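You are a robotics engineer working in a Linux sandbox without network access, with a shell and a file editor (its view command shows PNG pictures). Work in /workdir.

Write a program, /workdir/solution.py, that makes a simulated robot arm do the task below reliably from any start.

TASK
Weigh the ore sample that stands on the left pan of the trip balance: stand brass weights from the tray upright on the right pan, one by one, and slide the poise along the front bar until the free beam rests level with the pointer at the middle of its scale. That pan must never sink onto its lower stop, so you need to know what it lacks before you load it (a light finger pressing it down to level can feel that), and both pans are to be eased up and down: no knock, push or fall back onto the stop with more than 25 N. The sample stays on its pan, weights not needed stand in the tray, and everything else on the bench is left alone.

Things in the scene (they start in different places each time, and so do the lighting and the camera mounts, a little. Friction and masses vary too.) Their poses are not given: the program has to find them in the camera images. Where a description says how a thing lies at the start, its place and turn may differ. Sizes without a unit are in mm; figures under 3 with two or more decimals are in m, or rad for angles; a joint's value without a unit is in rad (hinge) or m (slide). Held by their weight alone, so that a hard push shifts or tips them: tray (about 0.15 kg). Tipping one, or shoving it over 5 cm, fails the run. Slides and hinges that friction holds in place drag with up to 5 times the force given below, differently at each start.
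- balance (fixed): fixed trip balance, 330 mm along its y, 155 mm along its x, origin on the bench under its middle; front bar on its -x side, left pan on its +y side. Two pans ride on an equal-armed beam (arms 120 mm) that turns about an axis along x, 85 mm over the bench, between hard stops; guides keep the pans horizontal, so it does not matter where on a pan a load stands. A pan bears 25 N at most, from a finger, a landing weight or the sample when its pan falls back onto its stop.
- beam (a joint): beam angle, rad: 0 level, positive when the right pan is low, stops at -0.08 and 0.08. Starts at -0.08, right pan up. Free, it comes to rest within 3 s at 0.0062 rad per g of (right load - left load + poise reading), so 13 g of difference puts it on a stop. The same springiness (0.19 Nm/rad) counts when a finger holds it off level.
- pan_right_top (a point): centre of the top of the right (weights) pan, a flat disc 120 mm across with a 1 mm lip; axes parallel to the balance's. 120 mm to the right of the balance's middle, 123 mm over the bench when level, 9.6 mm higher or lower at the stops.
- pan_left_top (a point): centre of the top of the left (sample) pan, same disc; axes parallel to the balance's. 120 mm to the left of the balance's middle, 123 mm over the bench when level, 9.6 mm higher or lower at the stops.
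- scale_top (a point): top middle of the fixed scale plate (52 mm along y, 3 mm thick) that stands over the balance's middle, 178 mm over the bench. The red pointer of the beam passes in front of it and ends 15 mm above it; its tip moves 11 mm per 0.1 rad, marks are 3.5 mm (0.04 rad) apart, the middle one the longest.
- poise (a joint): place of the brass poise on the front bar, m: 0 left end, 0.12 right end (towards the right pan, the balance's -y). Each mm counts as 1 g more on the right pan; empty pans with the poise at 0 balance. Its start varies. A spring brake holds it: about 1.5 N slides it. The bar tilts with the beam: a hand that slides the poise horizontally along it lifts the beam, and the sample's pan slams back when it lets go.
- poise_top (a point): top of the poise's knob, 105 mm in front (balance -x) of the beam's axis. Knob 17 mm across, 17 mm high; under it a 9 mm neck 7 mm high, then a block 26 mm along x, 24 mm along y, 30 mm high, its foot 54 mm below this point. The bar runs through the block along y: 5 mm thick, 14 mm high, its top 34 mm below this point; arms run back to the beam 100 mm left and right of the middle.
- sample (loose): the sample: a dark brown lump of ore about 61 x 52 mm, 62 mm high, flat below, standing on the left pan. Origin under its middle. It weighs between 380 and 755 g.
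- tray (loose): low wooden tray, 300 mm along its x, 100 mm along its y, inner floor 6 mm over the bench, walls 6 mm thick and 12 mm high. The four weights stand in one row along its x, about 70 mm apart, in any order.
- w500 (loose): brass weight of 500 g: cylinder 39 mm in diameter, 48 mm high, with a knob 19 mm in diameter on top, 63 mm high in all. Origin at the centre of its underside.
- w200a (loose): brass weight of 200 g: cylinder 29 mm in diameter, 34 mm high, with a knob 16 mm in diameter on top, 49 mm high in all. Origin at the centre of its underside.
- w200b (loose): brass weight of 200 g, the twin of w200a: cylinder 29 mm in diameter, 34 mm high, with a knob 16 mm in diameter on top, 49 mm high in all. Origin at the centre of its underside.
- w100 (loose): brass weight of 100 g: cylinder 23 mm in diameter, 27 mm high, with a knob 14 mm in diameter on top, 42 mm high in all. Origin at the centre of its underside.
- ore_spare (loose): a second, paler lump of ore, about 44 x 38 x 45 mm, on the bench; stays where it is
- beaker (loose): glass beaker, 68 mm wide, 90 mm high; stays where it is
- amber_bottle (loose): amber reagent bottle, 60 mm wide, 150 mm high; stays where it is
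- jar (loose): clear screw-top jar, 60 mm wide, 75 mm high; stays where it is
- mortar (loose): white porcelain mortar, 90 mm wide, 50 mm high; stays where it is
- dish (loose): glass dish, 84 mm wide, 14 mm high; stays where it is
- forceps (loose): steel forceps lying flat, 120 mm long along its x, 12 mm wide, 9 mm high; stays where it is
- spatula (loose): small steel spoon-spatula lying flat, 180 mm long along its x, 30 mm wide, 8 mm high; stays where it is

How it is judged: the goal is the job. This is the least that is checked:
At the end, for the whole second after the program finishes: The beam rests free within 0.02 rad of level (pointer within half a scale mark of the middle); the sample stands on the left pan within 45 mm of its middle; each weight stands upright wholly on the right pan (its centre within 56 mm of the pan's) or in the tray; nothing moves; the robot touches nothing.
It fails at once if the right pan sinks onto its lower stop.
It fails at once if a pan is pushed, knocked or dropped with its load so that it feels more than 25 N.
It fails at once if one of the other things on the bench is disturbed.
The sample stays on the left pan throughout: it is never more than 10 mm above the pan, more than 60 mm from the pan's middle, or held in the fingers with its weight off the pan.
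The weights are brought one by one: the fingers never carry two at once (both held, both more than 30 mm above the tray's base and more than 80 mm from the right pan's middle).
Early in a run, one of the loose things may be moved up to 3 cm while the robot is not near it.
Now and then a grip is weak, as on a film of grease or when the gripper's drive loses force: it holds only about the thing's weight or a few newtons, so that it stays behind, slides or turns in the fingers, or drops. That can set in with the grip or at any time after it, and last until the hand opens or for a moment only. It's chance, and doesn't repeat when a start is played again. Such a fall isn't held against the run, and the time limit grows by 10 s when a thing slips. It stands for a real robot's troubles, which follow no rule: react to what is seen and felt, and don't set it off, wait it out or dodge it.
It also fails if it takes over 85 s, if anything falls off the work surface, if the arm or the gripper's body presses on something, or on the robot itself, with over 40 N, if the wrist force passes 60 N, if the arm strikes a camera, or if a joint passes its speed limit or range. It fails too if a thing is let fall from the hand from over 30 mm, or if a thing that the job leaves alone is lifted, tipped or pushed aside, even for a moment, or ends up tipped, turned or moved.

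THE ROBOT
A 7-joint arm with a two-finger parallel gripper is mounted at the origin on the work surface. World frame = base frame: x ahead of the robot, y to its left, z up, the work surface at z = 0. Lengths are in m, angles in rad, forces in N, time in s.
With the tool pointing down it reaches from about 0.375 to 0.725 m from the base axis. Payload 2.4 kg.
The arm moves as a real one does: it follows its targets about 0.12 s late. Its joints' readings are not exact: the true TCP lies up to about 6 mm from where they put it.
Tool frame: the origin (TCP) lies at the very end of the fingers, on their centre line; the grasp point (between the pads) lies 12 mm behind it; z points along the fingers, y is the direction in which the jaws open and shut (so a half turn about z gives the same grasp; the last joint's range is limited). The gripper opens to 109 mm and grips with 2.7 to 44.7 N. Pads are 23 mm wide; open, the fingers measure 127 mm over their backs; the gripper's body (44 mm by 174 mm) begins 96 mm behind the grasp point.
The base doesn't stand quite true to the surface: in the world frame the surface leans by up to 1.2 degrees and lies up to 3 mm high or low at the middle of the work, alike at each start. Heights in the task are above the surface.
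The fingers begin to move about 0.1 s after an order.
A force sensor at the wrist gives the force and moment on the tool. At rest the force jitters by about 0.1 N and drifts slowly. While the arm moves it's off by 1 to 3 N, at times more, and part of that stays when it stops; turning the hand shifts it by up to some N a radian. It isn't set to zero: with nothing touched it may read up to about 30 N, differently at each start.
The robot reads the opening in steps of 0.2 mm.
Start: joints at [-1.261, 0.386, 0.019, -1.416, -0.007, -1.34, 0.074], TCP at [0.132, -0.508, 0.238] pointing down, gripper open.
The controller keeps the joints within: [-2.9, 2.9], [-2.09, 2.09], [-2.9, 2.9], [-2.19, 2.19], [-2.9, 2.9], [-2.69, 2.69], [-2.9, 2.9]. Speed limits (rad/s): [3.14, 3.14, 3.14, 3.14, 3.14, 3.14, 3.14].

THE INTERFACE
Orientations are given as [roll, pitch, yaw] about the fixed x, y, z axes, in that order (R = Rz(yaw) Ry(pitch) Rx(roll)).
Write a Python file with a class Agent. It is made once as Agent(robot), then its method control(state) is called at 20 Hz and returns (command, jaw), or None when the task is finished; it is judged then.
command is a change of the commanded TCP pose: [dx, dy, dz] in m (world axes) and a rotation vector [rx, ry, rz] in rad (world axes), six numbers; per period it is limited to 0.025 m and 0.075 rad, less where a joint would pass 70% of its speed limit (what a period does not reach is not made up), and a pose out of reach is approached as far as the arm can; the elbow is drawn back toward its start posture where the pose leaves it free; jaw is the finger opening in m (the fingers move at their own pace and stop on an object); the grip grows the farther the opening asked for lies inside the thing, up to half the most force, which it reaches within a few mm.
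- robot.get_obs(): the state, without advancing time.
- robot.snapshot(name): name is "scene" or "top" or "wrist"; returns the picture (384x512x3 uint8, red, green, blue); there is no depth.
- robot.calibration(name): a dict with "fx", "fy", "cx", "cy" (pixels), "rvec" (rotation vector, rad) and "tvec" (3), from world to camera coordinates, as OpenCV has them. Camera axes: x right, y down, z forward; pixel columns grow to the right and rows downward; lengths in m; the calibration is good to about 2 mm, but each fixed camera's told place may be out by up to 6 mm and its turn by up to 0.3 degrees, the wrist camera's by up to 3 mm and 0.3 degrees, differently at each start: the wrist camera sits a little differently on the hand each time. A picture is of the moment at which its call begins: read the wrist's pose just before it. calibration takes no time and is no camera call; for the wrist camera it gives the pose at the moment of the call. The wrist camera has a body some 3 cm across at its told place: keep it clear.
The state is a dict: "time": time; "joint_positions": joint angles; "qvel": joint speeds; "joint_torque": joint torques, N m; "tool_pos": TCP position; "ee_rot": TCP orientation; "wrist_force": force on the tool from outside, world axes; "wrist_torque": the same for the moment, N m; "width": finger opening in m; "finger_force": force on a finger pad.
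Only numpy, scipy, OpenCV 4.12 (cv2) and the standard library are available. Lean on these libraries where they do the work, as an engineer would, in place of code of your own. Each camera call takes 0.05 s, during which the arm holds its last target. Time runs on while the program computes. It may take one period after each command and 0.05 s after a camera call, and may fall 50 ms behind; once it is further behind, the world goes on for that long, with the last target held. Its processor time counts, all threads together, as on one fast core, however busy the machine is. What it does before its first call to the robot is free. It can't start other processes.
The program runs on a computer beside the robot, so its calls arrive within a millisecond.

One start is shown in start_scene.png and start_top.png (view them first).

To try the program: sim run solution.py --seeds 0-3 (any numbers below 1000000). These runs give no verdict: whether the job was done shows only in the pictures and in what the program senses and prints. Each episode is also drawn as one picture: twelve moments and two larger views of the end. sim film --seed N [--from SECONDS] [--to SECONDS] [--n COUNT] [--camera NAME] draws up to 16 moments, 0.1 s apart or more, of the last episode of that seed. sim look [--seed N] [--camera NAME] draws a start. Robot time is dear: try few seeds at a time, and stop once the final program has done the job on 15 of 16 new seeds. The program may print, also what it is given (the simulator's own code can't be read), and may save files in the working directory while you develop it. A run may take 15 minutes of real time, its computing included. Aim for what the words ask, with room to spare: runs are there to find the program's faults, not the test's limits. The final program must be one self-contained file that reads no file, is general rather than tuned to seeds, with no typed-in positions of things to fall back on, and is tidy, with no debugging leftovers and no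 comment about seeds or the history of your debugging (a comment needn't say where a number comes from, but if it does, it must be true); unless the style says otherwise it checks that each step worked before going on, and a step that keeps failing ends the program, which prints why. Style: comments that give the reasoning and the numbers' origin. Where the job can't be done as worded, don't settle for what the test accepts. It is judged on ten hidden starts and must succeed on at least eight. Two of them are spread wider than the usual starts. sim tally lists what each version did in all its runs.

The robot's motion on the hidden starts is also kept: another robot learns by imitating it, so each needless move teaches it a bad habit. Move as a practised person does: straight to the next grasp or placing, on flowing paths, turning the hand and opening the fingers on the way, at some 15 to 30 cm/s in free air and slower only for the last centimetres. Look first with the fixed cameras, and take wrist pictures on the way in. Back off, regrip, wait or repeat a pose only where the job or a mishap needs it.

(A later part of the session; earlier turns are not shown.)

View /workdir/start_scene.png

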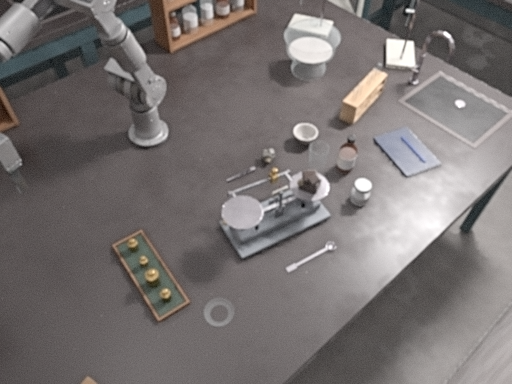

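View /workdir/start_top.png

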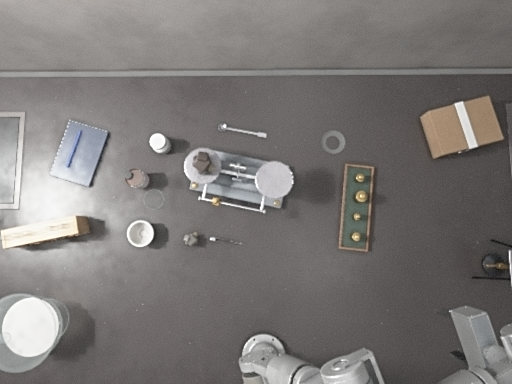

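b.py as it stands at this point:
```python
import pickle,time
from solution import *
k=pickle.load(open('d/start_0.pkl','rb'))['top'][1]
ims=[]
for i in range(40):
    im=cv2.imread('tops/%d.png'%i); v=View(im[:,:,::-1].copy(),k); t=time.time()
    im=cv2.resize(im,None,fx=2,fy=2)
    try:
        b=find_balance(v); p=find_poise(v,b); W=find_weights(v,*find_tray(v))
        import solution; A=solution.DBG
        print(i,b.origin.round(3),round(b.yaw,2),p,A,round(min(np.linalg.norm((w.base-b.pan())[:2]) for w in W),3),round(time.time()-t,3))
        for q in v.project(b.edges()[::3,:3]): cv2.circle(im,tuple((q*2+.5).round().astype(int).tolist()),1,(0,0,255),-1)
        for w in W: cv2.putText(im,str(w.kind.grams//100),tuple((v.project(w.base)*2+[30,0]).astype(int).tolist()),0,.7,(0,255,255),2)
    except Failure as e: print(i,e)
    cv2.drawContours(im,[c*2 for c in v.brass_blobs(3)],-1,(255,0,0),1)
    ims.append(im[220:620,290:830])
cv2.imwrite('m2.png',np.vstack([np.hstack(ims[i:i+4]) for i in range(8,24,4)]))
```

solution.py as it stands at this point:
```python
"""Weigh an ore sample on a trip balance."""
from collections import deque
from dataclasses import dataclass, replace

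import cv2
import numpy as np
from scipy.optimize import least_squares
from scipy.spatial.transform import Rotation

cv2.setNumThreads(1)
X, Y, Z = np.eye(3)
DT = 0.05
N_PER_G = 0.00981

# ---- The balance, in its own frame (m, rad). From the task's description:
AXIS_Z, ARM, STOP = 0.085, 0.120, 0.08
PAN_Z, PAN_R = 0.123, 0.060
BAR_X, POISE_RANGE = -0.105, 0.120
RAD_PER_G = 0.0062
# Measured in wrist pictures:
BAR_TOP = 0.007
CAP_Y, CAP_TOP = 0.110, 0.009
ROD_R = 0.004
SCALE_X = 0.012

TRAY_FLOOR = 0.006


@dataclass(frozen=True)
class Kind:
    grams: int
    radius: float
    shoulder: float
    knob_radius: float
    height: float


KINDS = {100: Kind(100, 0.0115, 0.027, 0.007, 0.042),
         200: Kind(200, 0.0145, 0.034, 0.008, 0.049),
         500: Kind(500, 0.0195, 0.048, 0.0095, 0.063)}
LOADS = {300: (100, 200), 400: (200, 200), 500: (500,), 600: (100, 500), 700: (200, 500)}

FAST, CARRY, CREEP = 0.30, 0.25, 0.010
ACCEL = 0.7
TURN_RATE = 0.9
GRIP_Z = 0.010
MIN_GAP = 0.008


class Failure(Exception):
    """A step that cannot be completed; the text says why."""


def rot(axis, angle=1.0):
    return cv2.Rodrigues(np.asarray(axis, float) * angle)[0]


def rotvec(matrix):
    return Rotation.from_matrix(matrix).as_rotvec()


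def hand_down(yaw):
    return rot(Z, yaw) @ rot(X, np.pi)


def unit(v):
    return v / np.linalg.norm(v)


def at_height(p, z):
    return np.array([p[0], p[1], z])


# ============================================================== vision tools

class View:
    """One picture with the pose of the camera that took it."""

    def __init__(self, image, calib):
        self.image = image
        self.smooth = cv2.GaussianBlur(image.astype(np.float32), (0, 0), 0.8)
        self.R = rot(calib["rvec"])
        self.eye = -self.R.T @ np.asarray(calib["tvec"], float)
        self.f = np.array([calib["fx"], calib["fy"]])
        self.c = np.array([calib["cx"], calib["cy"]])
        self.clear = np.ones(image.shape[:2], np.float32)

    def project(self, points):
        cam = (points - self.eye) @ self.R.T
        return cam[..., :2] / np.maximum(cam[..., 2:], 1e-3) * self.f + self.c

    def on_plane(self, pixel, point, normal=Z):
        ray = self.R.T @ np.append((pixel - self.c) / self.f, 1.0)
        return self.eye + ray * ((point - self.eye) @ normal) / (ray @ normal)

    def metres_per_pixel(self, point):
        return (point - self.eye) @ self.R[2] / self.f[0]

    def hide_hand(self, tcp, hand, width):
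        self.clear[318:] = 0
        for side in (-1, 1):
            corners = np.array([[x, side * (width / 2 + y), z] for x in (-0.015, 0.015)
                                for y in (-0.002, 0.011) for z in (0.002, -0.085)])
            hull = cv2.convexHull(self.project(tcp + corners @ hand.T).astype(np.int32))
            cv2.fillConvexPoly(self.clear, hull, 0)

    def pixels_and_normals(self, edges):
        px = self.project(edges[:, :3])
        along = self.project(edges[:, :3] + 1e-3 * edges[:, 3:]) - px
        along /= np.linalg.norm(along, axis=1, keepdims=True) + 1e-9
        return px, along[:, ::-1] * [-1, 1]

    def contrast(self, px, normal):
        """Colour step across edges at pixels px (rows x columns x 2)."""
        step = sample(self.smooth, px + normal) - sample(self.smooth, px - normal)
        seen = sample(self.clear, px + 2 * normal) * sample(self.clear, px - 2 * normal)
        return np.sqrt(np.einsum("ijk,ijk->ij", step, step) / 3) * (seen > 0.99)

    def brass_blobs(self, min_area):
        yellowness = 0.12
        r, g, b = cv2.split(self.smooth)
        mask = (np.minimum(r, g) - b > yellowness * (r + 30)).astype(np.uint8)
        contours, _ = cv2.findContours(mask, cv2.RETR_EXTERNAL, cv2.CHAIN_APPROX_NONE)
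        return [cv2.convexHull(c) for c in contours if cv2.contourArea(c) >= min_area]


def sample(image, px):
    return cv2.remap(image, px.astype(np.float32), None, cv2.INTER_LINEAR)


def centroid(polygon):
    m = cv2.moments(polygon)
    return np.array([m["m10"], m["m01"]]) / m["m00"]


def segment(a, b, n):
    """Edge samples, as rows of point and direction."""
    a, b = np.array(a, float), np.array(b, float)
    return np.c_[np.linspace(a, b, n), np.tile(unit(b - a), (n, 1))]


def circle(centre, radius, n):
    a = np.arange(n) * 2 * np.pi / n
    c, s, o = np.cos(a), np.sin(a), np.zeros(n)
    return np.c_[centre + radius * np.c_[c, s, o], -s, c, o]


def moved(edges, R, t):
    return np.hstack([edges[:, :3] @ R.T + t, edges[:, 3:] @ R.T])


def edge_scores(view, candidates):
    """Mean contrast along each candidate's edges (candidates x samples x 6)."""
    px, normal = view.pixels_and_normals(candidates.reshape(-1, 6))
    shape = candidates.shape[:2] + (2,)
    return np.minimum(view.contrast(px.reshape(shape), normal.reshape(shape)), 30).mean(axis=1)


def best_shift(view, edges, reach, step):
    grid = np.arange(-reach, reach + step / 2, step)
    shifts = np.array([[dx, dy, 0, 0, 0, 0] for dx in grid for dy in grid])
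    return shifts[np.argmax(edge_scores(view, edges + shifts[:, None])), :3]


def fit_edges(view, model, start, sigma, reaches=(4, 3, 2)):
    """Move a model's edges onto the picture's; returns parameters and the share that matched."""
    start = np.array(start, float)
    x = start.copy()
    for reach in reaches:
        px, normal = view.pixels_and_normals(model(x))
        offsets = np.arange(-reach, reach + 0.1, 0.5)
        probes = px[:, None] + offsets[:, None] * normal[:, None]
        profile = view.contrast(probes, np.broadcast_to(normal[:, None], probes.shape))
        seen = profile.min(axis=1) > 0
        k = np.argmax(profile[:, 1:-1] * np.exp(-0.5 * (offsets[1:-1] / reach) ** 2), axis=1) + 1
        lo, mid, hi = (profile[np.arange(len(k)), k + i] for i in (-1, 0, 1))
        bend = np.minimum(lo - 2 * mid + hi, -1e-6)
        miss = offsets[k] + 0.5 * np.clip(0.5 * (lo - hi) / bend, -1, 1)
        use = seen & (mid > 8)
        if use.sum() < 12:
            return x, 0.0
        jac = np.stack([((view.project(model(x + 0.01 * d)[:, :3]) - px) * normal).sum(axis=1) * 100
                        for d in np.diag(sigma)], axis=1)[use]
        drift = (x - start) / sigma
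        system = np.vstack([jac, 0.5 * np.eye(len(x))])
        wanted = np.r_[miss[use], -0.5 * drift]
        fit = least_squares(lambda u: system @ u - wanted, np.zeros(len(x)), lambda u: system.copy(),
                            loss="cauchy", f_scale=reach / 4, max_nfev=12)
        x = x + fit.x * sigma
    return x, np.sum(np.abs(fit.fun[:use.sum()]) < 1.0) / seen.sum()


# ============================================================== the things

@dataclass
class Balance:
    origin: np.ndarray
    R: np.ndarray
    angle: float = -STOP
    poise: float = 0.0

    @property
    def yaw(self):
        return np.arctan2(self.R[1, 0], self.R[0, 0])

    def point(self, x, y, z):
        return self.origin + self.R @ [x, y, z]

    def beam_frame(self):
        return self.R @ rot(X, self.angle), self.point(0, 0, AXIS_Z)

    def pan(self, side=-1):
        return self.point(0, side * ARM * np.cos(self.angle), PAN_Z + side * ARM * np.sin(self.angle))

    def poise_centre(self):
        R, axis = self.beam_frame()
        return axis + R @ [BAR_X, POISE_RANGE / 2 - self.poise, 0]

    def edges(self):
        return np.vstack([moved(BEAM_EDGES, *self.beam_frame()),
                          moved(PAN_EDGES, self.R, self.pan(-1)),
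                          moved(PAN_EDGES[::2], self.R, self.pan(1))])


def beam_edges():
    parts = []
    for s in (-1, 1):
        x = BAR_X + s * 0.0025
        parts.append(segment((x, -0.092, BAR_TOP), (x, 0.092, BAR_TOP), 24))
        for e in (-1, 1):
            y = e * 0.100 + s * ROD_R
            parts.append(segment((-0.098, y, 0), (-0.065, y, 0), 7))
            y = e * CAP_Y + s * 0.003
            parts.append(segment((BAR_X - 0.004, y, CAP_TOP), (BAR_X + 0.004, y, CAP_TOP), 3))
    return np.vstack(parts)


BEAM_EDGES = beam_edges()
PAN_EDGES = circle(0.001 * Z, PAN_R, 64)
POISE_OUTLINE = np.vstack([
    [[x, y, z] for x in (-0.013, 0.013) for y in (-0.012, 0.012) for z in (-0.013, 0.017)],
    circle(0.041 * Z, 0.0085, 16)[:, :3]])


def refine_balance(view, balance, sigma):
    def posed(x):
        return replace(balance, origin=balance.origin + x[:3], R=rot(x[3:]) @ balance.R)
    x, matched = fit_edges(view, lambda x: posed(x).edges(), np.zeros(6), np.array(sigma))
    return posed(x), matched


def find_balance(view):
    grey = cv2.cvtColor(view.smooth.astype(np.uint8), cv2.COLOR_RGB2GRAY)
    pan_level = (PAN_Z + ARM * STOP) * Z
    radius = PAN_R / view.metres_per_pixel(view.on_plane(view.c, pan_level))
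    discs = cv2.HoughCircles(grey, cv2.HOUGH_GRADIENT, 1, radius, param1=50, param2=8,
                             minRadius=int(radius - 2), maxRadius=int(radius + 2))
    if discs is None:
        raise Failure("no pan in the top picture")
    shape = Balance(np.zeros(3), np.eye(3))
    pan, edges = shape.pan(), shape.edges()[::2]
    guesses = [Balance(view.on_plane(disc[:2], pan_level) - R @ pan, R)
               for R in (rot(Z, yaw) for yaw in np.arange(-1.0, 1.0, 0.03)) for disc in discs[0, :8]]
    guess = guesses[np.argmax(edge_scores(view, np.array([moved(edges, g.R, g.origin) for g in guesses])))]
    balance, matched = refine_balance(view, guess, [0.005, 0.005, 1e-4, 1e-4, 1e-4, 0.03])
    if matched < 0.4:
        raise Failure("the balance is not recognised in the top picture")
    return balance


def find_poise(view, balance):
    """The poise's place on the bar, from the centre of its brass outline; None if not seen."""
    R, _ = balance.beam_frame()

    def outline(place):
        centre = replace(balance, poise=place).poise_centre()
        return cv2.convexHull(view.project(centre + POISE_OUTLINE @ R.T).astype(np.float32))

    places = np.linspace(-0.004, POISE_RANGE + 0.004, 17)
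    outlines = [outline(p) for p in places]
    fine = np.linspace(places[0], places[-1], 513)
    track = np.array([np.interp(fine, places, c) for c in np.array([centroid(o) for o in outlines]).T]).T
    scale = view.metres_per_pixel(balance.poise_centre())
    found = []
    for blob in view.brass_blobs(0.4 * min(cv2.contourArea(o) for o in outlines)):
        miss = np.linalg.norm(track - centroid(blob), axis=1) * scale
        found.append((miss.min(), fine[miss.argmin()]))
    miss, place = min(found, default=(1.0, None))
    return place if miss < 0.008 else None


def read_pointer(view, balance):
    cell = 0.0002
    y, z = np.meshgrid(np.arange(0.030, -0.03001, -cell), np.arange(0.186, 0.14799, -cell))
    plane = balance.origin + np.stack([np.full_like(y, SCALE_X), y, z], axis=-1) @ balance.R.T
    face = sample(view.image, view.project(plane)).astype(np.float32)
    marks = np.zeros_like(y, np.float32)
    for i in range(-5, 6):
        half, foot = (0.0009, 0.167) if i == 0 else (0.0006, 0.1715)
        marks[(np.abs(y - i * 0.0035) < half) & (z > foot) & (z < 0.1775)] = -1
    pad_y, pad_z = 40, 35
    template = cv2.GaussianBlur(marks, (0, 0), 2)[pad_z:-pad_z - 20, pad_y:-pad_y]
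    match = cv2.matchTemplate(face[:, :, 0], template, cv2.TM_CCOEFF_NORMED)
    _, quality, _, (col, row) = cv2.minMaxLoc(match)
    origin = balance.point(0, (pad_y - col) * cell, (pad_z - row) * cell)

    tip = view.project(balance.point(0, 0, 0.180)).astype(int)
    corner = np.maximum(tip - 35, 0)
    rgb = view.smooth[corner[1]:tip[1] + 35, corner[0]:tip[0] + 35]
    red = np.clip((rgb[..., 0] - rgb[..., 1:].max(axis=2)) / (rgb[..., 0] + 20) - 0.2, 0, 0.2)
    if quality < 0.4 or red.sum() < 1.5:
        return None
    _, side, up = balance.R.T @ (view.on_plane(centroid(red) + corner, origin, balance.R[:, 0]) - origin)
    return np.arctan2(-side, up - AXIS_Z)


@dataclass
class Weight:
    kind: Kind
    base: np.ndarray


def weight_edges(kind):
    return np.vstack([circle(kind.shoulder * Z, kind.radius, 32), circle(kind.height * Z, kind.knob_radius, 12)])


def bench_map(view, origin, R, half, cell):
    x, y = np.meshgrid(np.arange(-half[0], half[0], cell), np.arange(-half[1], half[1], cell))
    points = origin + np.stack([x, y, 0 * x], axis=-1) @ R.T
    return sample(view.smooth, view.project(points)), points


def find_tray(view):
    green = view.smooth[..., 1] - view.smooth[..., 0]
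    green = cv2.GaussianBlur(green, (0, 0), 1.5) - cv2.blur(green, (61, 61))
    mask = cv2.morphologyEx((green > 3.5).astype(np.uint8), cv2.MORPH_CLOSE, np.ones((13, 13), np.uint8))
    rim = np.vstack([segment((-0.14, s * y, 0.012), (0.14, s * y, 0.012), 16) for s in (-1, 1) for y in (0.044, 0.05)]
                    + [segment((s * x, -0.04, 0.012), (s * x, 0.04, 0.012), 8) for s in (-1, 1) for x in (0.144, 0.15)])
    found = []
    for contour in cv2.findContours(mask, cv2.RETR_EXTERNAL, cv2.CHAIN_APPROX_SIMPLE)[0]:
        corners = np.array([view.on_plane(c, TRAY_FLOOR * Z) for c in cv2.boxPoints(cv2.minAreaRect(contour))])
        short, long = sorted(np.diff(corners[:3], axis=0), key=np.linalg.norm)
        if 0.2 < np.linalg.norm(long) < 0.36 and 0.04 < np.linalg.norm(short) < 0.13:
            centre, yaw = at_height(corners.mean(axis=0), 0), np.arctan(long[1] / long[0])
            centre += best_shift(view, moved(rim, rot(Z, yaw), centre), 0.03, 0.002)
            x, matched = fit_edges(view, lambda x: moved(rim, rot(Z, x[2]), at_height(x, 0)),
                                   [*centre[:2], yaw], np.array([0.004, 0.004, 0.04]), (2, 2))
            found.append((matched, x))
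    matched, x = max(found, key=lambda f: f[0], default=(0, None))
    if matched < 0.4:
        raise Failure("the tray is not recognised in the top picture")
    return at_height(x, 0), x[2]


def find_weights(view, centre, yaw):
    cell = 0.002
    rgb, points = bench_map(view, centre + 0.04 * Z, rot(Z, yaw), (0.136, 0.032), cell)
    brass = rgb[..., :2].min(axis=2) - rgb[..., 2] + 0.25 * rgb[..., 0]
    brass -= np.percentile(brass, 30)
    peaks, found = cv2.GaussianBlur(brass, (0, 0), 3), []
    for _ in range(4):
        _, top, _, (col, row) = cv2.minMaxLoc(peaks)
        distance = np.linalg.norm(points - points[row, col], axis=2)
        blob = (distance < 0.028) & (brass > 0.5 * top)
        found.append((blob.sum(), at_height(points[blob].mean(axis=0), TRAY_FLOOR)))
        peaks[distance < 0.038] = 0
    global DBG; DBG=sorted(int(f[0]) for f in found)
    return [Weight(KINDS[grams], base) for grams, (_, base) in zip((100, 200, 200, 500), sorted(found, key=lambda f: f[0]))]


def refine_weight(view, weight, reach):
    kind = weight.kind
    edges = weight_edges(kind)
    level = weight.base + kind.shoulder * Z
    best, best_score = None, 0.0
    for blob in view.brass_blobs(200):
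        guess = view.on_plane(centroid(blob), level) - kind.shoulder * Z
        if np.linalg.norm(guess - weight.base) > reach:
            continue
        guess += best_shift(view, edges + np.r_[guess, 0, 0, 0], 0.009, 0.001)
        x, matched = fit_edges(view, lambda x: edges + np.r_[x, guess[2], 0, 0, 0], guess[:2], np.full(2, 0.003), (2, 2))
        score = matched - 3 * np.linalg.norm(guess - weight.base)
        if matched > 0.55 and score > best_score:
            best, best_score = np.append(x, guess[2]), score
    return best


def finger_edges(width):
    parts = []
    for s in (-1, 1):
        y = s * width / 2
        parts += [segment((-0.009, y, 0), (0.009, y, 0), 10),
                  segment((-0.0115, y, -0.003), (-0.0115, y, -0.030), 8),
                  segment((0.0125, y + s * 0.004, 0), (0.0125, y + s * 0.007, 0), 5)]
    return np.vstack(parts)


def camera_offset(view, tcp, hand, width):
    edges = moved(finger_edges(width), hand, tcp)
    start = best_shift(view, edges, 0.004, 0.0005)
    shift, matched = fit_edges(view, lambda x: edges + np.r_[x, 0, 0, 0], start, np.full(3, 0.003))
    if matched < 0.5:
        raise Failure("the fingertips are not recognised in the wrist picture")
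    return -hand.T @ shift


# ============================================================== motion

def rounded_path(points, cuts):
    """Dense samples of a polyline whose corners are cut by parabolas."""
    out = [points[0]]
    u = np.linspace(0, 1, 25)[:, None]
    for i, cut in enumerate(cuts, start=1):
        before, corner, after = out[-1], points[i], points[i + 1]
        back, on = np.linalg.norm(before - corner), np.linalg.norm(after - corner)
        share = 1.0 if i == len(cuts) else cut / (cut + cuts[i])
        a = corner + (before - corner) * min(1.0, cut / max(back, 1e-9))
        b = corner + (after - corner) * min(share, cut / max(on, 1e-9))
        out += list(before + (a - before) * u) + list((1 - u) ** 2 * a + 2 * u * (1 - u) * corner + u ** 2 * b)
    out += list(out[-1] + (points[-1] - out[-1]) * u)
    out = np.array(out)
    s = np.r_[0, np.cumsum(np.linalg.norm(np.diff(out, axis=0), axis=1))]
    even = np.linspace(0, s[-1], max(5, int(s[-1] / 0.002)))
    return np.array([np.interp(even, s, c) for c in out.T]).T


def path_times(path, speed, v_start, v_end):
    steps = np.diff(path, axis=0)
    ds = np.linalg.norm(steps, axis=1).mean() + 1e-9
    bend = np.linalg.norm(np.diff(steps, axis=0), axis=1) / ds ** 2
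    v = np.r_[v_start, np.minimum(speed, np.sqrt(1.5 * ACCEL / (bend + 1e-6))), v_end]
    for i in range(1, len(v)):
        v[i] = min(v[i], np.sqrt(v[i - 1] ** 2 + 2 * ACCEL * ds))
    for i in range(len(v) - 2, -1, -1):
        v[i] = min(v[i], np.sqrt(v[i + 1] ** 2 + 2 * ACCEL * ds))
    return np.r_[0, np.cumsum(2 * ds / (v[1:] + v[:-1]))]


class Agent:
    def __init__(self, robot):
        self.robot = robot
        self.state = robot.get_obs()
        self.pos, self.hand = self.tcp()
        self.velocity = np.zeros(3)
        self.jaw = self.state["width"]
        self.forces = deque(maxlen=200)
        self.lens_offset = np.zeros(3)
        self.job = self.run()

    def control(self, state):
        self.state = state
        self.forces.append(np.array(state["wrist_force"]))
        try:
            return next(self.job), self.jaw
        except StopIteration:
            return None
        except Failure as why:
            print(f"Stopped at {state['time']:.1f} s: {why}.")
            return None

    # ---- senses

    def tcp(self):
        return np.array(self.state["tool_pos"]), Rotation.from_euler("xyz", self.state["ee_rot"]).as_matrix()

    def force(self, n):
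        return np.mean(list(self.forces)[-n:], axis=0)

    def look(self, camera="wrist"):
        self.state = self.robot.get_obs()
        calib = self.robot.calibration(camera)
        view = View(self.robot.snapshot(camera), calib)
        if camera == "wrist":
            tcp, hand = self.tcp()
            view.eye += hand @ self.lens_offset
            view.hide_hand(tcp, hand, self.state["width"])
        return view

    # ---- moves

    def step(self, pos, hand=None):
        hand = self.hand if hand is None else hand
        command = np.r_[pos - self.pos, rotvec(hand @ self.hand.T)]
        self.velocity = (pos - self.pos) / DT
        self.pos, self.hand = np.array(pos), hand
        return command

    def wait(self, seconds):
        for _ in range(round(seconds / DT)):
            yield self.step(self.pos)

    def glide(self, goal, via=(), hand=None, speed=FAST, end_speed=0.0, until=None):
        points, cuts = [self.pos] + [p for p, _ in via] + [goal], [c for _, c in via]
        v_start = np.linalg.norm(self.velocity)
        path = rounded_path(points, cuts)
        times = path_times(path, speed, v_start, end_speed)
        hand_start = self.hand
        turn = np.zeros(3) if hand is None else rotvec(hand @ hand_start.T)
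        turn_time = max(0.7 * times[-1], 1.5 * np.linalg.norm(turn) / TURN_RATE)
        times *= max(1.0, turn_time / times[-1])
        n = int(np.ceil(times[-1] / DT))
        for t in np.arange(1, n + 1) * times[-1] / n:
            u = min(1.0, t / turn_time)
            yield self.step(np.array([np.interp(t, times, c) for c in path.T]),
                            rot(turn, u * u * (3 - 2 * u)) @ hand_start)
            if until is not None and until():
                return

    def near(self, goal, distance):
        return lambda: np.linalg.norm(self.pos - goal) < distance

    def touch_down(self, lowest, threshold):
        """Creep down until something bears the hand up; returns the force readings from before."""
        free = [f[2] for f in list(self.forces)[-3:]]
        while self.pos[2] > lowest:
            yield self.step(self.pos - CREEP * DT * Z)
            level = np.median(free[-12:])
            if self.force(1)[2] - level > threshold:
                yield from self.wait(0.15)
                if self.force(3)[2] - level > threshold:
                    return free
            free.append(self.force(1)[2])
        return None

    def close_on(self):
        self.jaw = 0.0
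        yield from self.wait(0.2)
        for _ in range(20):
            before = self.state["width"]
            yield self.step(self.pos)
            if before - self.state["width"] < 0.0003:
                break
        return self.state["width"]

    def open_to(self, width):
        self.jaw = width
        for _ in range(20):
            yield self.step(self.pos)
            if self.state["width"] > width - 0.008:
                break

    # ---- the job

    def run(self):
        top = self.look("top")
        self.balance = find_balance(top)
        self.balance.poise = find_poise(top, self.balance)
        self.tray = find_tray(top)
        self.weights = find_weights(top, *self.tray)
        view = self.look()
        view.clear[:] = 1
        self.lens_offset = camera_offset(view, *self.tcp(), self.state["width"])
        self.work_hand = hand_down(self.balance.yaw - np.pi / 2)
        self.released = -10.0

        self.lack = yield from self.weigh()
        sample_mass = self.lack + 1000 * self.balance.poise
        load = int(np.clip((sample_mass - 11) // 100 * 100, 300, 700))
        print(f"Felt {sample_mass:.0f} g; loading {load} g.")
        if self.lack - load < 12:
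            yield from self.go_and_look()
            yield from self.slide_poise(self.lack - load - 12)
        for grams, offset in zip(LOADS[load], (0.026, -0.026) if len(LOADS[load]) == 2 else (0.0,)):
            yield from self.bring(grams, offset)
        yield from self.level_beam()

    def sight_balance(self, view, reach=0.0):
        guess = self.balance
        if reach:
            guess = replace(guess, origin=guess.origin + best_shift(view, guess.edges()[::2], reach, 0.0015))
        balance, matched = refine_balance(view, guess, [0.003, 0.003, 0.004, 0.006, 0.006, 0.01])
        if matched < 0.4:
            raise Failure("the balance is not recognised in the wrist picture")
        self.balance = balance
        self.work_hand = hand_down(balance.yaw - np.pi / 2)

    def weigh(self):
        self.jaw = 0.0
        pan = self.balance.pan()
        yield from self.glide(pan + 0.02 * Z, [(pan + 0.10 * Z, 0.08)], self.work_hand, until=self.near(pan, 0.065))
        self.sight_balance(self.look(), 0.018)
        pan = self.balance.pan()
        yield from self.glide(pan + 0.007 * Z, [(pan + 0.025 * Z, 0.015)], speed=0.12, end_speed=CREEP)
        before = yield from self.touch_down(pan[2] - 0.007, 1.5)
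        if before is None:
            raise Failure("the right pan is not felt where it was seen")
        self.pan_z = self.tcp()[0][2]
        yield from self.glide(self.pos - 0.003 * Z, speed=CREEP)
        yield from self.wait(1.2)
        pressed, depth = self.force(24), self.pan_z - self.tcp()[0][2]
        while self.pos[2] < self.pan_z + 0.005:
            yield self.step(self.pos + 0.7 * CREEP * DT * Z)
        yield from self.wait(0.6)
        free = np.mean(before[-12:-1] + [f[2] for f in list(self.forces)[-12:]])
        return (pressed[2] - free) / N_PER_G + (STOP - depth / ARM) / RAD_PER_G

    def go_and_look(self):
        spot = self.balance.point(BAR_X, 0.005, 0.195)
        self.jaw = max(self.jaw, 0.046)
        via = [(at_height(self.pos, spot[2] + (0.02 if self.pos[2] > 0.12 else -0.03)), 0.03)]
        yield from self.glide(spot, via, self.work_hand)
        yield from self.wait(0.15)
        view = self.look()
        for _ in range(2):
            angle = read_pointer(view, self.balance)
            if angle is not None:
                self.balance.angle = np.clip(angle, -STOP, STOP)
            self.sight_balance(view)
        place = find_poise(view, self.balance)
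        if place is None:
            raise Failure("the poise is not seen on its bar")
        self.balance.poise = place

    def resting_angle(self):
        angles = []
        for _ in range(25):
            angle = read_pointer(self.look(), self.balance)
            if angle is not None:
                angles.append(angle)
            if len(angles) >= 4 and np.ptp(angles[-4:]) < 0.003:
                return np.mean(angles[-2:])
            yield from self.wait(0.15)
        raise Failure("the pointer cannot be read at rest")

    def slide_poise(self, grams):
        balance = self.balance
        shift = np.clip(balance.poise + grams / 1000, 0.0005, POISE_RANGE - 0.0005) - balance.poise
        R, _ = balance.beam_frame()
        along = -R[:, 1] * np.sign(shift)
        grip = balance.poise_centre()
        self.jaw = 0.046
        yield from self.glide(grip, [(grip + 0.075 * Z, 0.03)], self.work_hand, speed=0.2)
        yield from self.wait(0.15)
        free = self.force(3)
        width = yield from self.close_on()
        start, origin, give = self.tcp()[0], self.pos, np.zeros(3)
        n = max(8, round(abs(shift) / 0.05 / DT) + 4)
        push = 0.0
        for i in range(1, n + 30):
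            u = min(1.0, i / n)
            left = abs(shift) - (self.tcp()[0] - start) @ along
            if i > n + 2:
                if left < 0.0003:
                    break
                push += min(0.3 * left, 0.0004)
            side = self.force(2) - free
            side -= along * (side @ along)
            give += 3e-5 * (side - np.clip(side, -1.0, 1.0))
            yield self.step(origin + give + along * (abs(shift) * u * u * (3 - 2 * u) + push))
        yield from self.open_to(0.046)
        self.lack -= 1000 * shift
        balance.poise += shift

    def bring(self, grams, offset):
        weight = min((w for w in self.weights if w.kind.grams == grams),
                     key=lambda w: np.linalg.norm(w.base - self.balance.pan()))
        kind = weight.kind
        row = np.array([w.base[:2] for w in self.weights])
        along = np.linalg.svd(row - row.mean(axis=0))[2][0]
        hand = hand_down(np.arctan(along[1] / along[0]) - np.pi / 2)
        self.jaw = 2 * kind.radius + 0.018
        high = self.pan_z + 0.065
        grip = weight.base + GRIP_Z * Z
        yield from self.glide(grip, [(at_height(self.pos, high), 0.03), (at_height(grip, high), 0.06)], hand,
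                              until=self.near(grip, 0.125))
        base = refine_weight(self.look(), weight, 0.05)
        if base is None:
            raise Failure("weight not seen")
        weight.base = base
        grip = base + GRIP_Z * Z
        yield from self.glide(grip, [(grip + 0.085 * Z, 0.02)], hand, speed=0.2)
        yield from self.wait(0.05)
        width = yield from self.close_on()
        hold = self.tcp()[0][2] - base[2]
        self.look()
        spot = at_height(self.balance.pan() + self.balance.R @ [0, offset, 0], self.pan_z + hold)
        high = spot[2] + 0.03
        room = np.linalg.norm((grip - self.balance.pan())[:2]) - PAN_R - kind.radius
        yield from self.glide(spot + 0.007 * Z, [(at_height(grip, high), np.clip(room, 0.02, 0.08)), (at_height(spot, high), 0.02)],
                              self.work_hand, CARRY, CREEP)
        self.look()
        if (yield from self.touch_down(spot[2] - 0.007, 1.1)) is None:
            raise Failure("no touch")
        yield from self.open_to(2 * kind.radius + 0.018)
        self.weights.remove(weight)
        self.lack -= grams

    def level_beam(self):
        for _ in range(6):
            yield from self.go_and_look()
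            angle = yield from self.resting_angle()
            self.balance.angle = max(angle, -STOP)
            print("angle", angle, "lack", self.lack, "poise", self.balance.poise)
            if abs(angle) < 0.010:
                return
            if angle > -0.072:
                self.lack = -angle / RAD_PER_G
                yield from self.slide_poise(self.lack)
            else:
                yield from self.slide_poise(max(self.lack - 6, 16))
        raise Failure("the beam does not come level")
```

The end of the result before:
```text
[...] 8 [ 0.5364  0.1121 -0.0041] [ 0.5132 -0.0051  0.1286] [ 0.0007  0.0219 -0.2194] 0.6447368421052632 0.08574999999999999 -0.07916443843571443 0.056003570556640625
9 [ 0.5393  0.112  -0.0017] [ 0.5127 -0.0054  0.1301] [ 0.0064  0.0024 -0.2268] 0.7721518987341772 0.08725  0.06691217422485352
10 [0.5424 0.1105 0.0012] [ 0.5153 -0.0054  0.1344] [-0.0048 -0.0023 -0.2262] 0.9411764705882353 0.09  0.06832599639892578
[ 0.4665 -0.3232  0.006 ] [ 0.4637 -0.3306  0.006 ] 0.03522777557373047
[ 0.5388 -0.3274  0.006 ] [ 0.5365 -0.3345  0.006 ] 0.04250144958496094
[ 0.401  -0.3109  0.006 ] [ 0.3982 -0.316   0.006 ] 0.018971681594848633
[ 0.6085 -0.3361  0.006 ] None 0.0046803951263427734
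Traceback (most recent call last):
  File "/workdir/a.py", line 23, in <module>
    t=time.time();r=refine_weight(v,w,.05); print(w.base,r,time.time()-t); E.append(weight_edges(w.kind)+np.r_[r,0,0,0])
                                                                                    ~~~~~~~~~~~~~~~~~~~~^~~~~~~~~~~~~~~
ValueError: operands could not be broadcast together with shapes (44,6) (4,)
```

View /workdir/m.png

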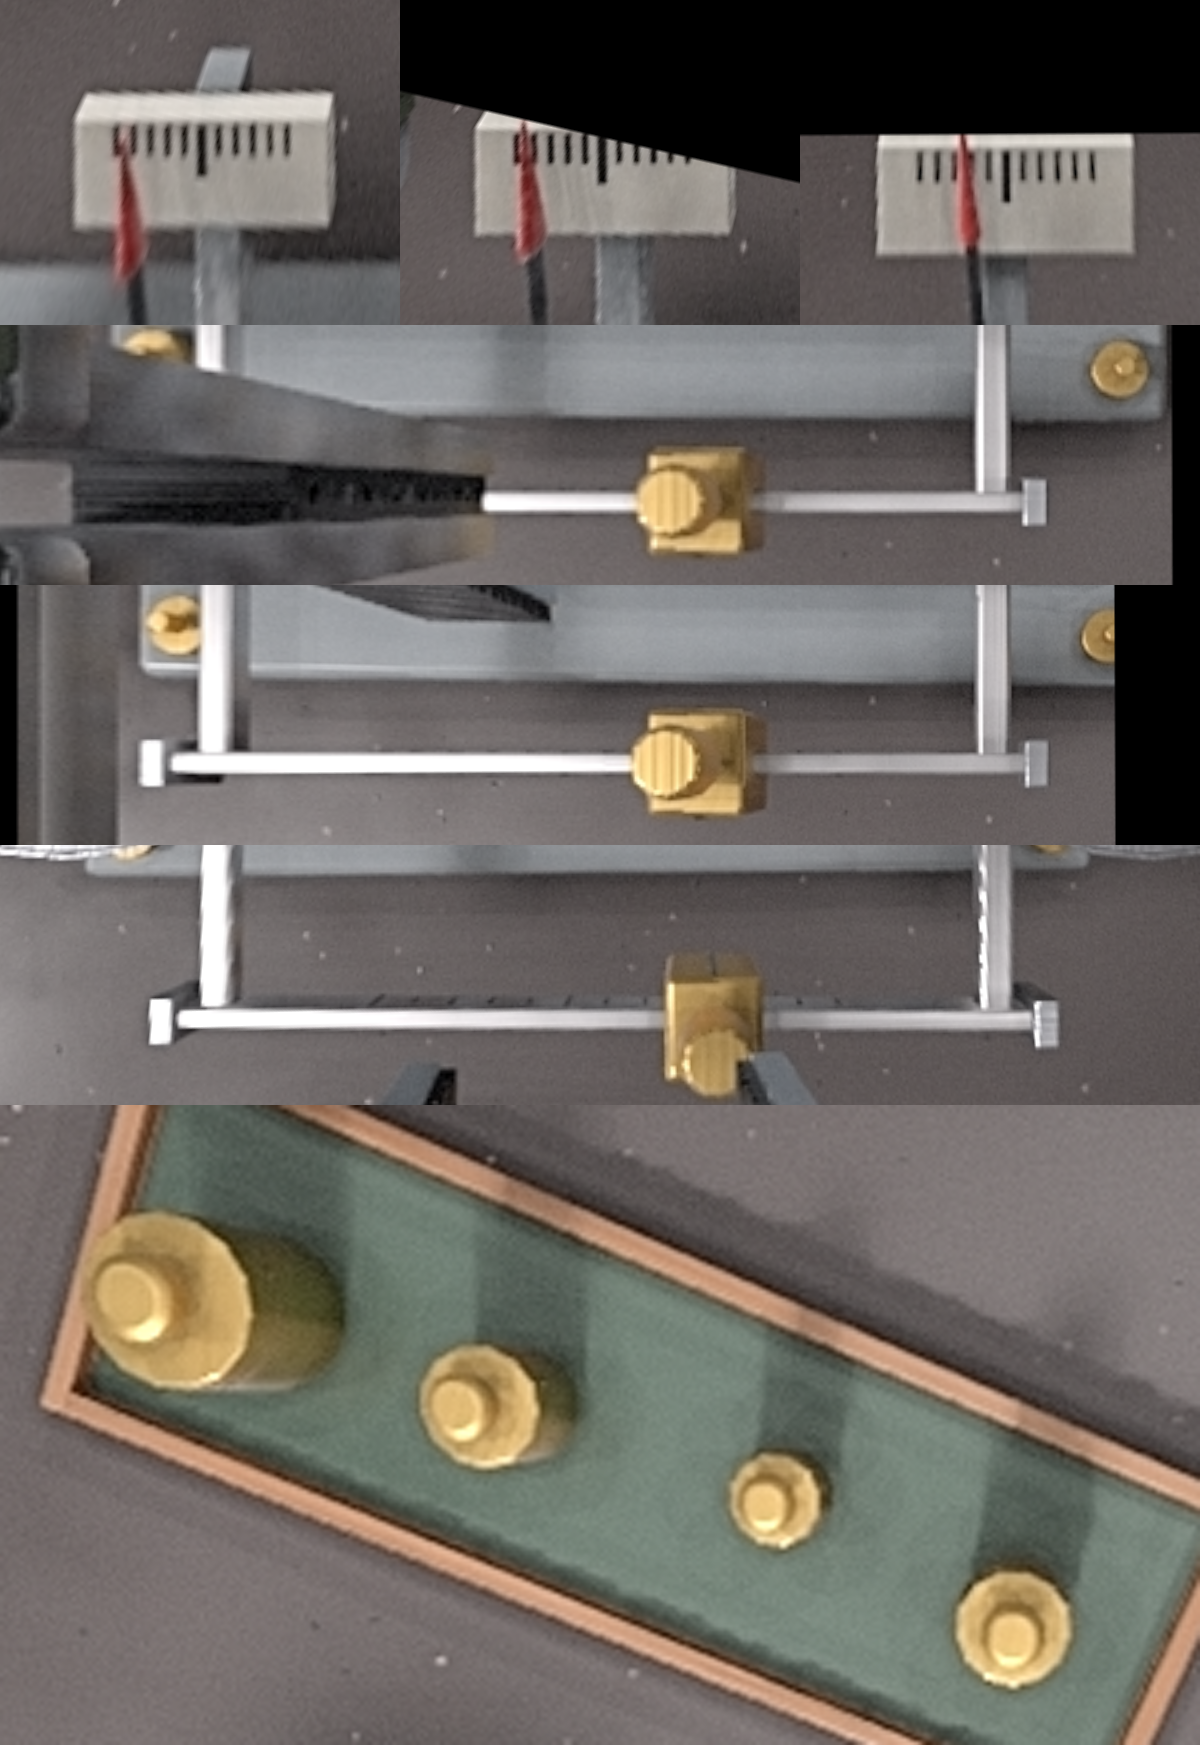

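```bash
cd /workdir; python3 - <<'E'
s=open('solution.py').read()
a=s.index("def find_tray"); b=s.index("def refine_weight")
s=s[:a]+'''def find_tray(view):
    cell = 0.005
    rgb, points = bench_map(view, np.array([0.45, 0, 0.01]), np.eye(3), (0.5, 0.8), cell)
    green = rgb[..., 1] - rgb[..., 0]
    x, y = np.meshgrid(*[np.arange(-34, 35) * cell] * 2)
    found = []
    for yaw in np.arange(-0.8, 0.81, 0.08):
        along, across = np.abs(x * np.cos(yaw) + y * np.sin(yaw)), np.abs(y * np.cos(yaw) - x * np.sin(yaw))
        outside = np.maximum(along - 0.147, across - 0.047)
        template = 1.0 * ((outside < -0.008) & (across > 0.012)) - 1.0 * (np.abs(outside - 0.002) < 0.006)
        _, score, _, (col, row) = cv2.minMaxLoc(cv2.matchTemplate(green, template.astype(np.float32), cv2.TM_CCOEFF_NORMED))
        found.append((score, *points[row + 34, col + 34, :2], yaw))
    score, *pose = max(found)
    global DBG2; DBG2=score
    if score < 0.3:
        raise Failure("the tray is not recognised in the top picture")
    return at_height(pose, 0), pose[2]


def find_weights(view, centre, yaw):
    cell = 0.002
    rgb, points = bench_map(view, centre + 0.04 * Z, rot(Z, yaw), (0.136, 0.032), cell)
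    brass = rgb[..., :2].min(axis=2) - rgb[..., 2]
    brass -= np.percentile(brass, 20)
    peaks, found = cv2.GaussianBlur(brass, (0, 0), 3), []
    for _ in range(4):
        _, top, _, (col, row) = cv2.minMaxLoc(peaks)
        distance = np.linalg.norm(points - points[row, col], axis=2)
        blob = (distance < 0.028) & (brass > 0.5 * top)
        centre = points[blob].mean(axis=0)
        distance = np.linalg.norm(points - centre, axis=2)
        rings = np.array([rgb[..., 0][np.abs(distance - r) < 0.0015].mean() for r in np.arange(0.008, 0.029, 0.001)])
        size = np.sum(np.clip((rings - rings[-1]) / (rings[0] - rings[-1]), 0, 1))
        found.append((size, at_height(centre, TRAY_FLOOR), int(blob.sum()), int(brass[distance<.026].sum()/100)))
        peaks[distance < 0.038] = 0
    global DBG; f=sorted(found,key=lambda f:f[0]); DBG=([round(float(g[0])+8,1) for g in f],[g[2] for g in f],[g[3] for g in f],round(DBG2,2))
    return [Weight(KINDS[grams], f[1]) for grams, f in zip((100, 200, 200, 500), sorted(found, key=lambda f: f[0]))]


'''+s[b:]
a=s.index("def find_poise"); b=s.index("def read_pointer")
s=s[:a]+'''def find_poise(view, balance):
    """The poise's place on the bar: where its model covers the most brass. None if not seen."""
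    R, _ = balance.beam_frame()
    places = np.arange(-0.02, POISE_RANGE + 0.02, 0.0005)
    points = replace(balance, poise=0).poise_centre() + POISE_POINTS @ R.T - places[:, None, None] * R[:, 1]
    cover = np.clip(yellowness(sample(view.smooth, view.project(points))), 0, 0.15).mean(axis=1)
    if cover.max() - np.median(cover) < 0.03:
        return None
    peak = np.maximum(cover - 0.7 * cover.max() - 0.3 * np.median(cover), 0)
    return np.average(places, weights=peak)


'''+s[b:]
a=s.index("POISE_OUTLINE = "); b=s.index("def refine_balance")
s=s[:a]+'''POISE_POINTS = np.vstack([
    [[x, y, z] for x in (-0.010, -0.006, 0.006, 0.010) for y in np.linspace(-0.012, 0.012, 9) for z in (0.005, 0.017)],
    circle(0.041 * Z, 0.007, 16)[:, :3]])


'''+s[b:]
a=s.index("        yellowness = 0.12"); b=s.index("        contours, _ = cv2.findContours(mask")
s=s[:a]+"        mask = (yellowness(self.smooth) > 0.15).astype(np.uint8)\n"+s[b:]
s=s.replace("def centroid(","""def yellowness(rgb):
    return (np.minimum(rgb[..., 0], rgb[..., 1]) - rgb[..., 2]) / (rgb[..., 0] + 30)


def centroid(""")
open('solution.py','w').write(s)
E
sed -i 's/print(i,b.origin.round(3),round(b.yaw,2),p,/print(i,round(p,4),/' b.py; python3 b.py; python3 a.py
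```

```text
0 0.0887 ([12.1, 14.0, 14.5, 19.2], [203, 254, 271, 397], [84, 124, 129, 197], 0.68) 0.325 0.201
1 0.0523 ([12.0, 13.2, 13.7, 17.9], [205, 263, 263, 379], [64, 97, 99, 156], 0.72) 0.255 0.202
2 0.0106 ([12.4, 14.0, 14.1, 19.1], [208, 241, 241, 357], [74, 108, 105, 183], 0.6) 0.174 0.188
3 0.0206 ([11.6, 13.2, 13.3, 18.4], [182, 255, 253, 383], [61, 103, 100, 158], 0.62) 0.203 0.181
4 0.0257 ([11.9, 12.9, 13.8, 18.0], [188, 253, 249, 372], [64, 78, 92, 160], 0.63) 0.14 0.185
5 0.0093 ([12.4, 13.9, 14.0, 19.0], [191, 271, 257, 369], [68, 114, 108, 174], 0.64) 0.165 0.182
6 0.0413 ([11.6, 13.2, 13.7, 18.4], [187, 271, 253, 362], [65, 82, 98, 177], 0.69) 0.147 0.182
7 0.0979 ([12.0, 13.6, 14.2, 17.3], [191, 238, 259, 394], [82, 116, 126, 146], 0.64) 0.142 0.189
8 0.0461 ([11.7, 13.2, 13.3, 18.5], [195, 251, 253, 377], [67, 106, 107, 171], 0.65) 0.26 0.185
9 0.1111 ([11.6, 13.4, 13.6, 18.3], [185, 248, 261, 370], [54, 88, 99, 145], 0.67) 0.322 0.185
10 0.1035 ([12.3, 14.1, 14.1, 18.6], [200, 247, 249, 363], [72, 113, 113, 183], 0.6) 0.198 0.184
11 0.0213 ([11.5, 13.4, 13.6, 18.1], [186, 242, 255, 373], [55, 85, 86, 147], 0.63) 0.22 0.182
12 0.0162 ([12.1, 13.3, 14.2, 17.9], [194, 289, 262, 387], [71, 115, 112, 163], 0.63) 0.149 0.185
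13 0.004 ([11.8, 13.8, 13.9, 18.5], [196, 246, 253, 366], [66, 95, 92, 160], 0.62) 0.242 0.185
14 0.0857 ([12.3, 14.0, 14.1, 18.7], [205, 269, 270, 398], [72, 113, 110, 168], 0.66) 0.219 0.19
15 0.0438 ([12.1, 13.7, 13.8, 18.6], [200, 249, 247, 374], [62, 92, 100, 163], 0.58) 0.174 0.188
16 0.1031 ([12.1, 14.0, 14.2, 18.6], [185, 244, 255, 361], [56, 100, 99, 171], 0.64) 0.2 0.186
17 0.0737 ([11.7, 13.9, 14.3, 18.5], [199, 255, 283, 372], [68, 103, 109, 169], 0.61) 0.287 0.19
18 0.0735 ([11.9, 13.9, 14.4, 18.2], [191, 259, 255, 353], [66, 110, 101, 172], 0.67) 0.269 0.184
19 0.0663 ([11.8, 13.8, 14.0, 18.6], [194, 255, 258, 363], [66, 105, 107, 171], 0.58) 0.193 0.19
20 0.1189 ([10.6, 13.1, 13.3, 18.2], [195, 240, 246, 333], [29, 52, 76, 124], 0.48) 0.155 0.187
21 0.0164 ([11.5, 13.0, 13.7, 17.4], [195, 261, 264, 398], [66, 102, 106, 170], 0.65) 0.365 0.187
22 0.1 ([12.2, 13.9, 14.3, 19.4], [207, 249, 256, 377], [77, 116, 118, 195], 0.65) 0.23 0.192
23 0.0315 ([11.2, 13.0, 13.2, 17.0], [187, 244, 237, 355], [59, 87, 97, 147], 0.68) 0.341 0.184
24 0.0133 ([11.7, 13.3, 13.5, 17.8], [208, 264, 264, 391], [60, 90, 87, 143], 0.69) 0.362 0.189
25 0.0981 ([12.0, 13.7, 13.8, 18.5], [195, 248, 242, 363], [66, 98, 97, 168], 0.65) 0.288 0.19
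26 0.0255 ([11.4, 13.3, 14.0, 17.8], [176, 236, 258, 364], [50, 80, 86, 134], 0.68) 0.346 0.183
27 0.0273 ([11.9, 13.6, 14.2, 18.4], [197, 282, 259, 366], [68, 86, 117, 178], 0.53) 0.16 0.191
28 0.117 ([11.4, 13.3, 13.8, 17.7], [182, 250, 254, 394], [58, 95, 95, 151], 0.7) 0.333 0.184
29 0.045 ([12.1, 14.0, 14.0, 19.0], [190, 249, 247, 369], [69, 91, 107, 182], 0.58) 0.183 0.187
30 0.0141 ([11.8, 13.7, 14.1, 19.3], [175, 239, 243, 401], [64, 106, 103, 184], 0.71) 0.195 0.187
31 0.0264 ([11.8, 13.8, 13.9, 18.6], [196, 253, 281, 369], [63, 104, 105, 169], 0.6) 0.281 0.187
32 0.0814 ([11.5, 13.3, 13.6, 18.3], [193, 256, 264, 405], [63, 96, 95, 154], 0.67) 0.388 0.189
33 0.0658 ([11.9, 13.6, 13.9, 18.1], [203, 239, 251, 344], [61, 86, 100, 162], 0.65) 0.166 0.198
34 0.1094 ([11.4, 13.3, 13.9, 18.2], [201, 239, 245, 355], [65, 98, 96, 157], 0.54) 0.187 0.195
35 0.1093 ([11.6, 13.2, 13.6, 18.1], [196, 253, 251, 378], [56, 84, 92, 145], 0.73) 0.371 0.197
36 0.1061 ([11.6, 13.4, 13.6, 17.7], [192, 258, 249, 359], [53, 82, 83, 131], 0.63) 0.22 0.203
37 0.0094 ([10.9, 13.1, 13.2, 18.9], [201, 271, 247, 371], [63, 103, 102, 184], 0.63) 0.47 0.22
38 0.0614 ([11.7, 13.6, 13.7, 18.4], [205, 268, 259, 386], [63, 102, 94, 154], 0.7) 0.277 0.214
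39 0.0325 ([12.0, 13.8, 14.2, 18.3], [196, 238, 262, 351], [59, 89, 103, 152], 0.61) 0.166 0.221
[0.5431 0.1149 0.    ] -0.21888934638493848 0.08872727371002855 [Weight(kind=Kind(grams=100, radius=0.0115, shoulder=0.027, knob_radius=0.007, height=0.042), base=array([ 0.4661, -0.3232,  0.006 ])), Weight(kind=Kind(grams=200, radius=0.0145, shoulder=0.034, knob_radius=0.008, height=0.049), base=array([ 0.401 , -0.3104,  0.006 ])), Weight(kind=Kind(grams=200, radius=0.0145, shoulder=0.034, knob_radius=0.008, height=0.049), base=array([ 0.5386, -0.327 ,  0.006 ])), Weight(kind=Kind(grams=500, radius=0.0195, shoulder=0.048, knob_radius=0.0095, height=0.063), base=array([ 0.6081, -0.3355,  0.006 ]))] 0.22334623336791992
[ 0.0014 -0.0015  0.0016] 0.03376317024230957
4 [0.5436 0.1097 0.0027] [ 0.5132 -0.0068  0.1346] [ 0.004  -0.0161 -0.2382] 0.84375 0.09222101490531781  0.07372379302978516
5 [ 0.5389  0.1065 -0.0048] [ 0.5121 -0.0046  0.1325] [-0.0402 -0.0025 -0.2286] 0.7872340425531915 0.0890352312237591 -0.06481108242847985 0.08292150497436523
6 [ 0.5402  0.1074 -0.0045] [ 0.5117 -0.0049  0.1314] [-0.0308 -0.0218 -0.2197] 0.8222222222222222 0.0881238135980484  0.08395814895629883
7 [0.5409 0.1107 0.0008] [ 0.5131 -0.0048  0.1341] [-0.0077 -0.0129 -0.2212] 0.7886178861788617 0.08660597252129039  0.07316398620605469
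8 [ 0.5364  0.1121 -0.0041] [ 0.5132 -0.0051  0.1286] [ 0.0007  0.0219 -0.2194] 0.6447368421052632 0.08591856908769362 -0.07916443843571443 0.08272051811218262
9 [ 0.5393  0.112  -0.0017] [ 0.5127 -0.0054  0.1301] [ 0.0064  0.0024 -0.2268] 0.7721518987341772 0.08718574264946718  0.07944273948669434
10 [0.5424 0.1105 0.0012] [ 0.5153 -0.0054  0.1344] [-0.0048 -0.0023 -0.2262] 0.9411764705882353 0.08908960409264233  0.06847953796386719
[ 0.4661 -0.3232  0.006 ] [ 0.4637 -0.3306  0.006 ] 0.023374319076538086
[ 0.401  -0.3104  0.006 ] [ 0.3982 -0.316   0.006 ] 0.022761821746826172
[ 0.5386 -0.327   0.006 ] [ 0.5365 -0.3346  0.006 ] 0.024039030075073242
[ 0.6081 -0.3355  0.006 ] None 0.027172327041625977
Traceback (most recent call last):
  File "/workdir/a.py", line 23, in <module>
    t=time.time();r=refine_weight(v,w,.05); print(w.base,r,time.time()-t); E.append(weight_edges(w.kind)+np.r_[r,0,0,0])
                                                                                    ~~~~~~~~~~~~~~~~~~~~^~~~~~~~~~~~~~~
ValueError: operands could not be broadcast together with shapes (44,6) (4,)
```

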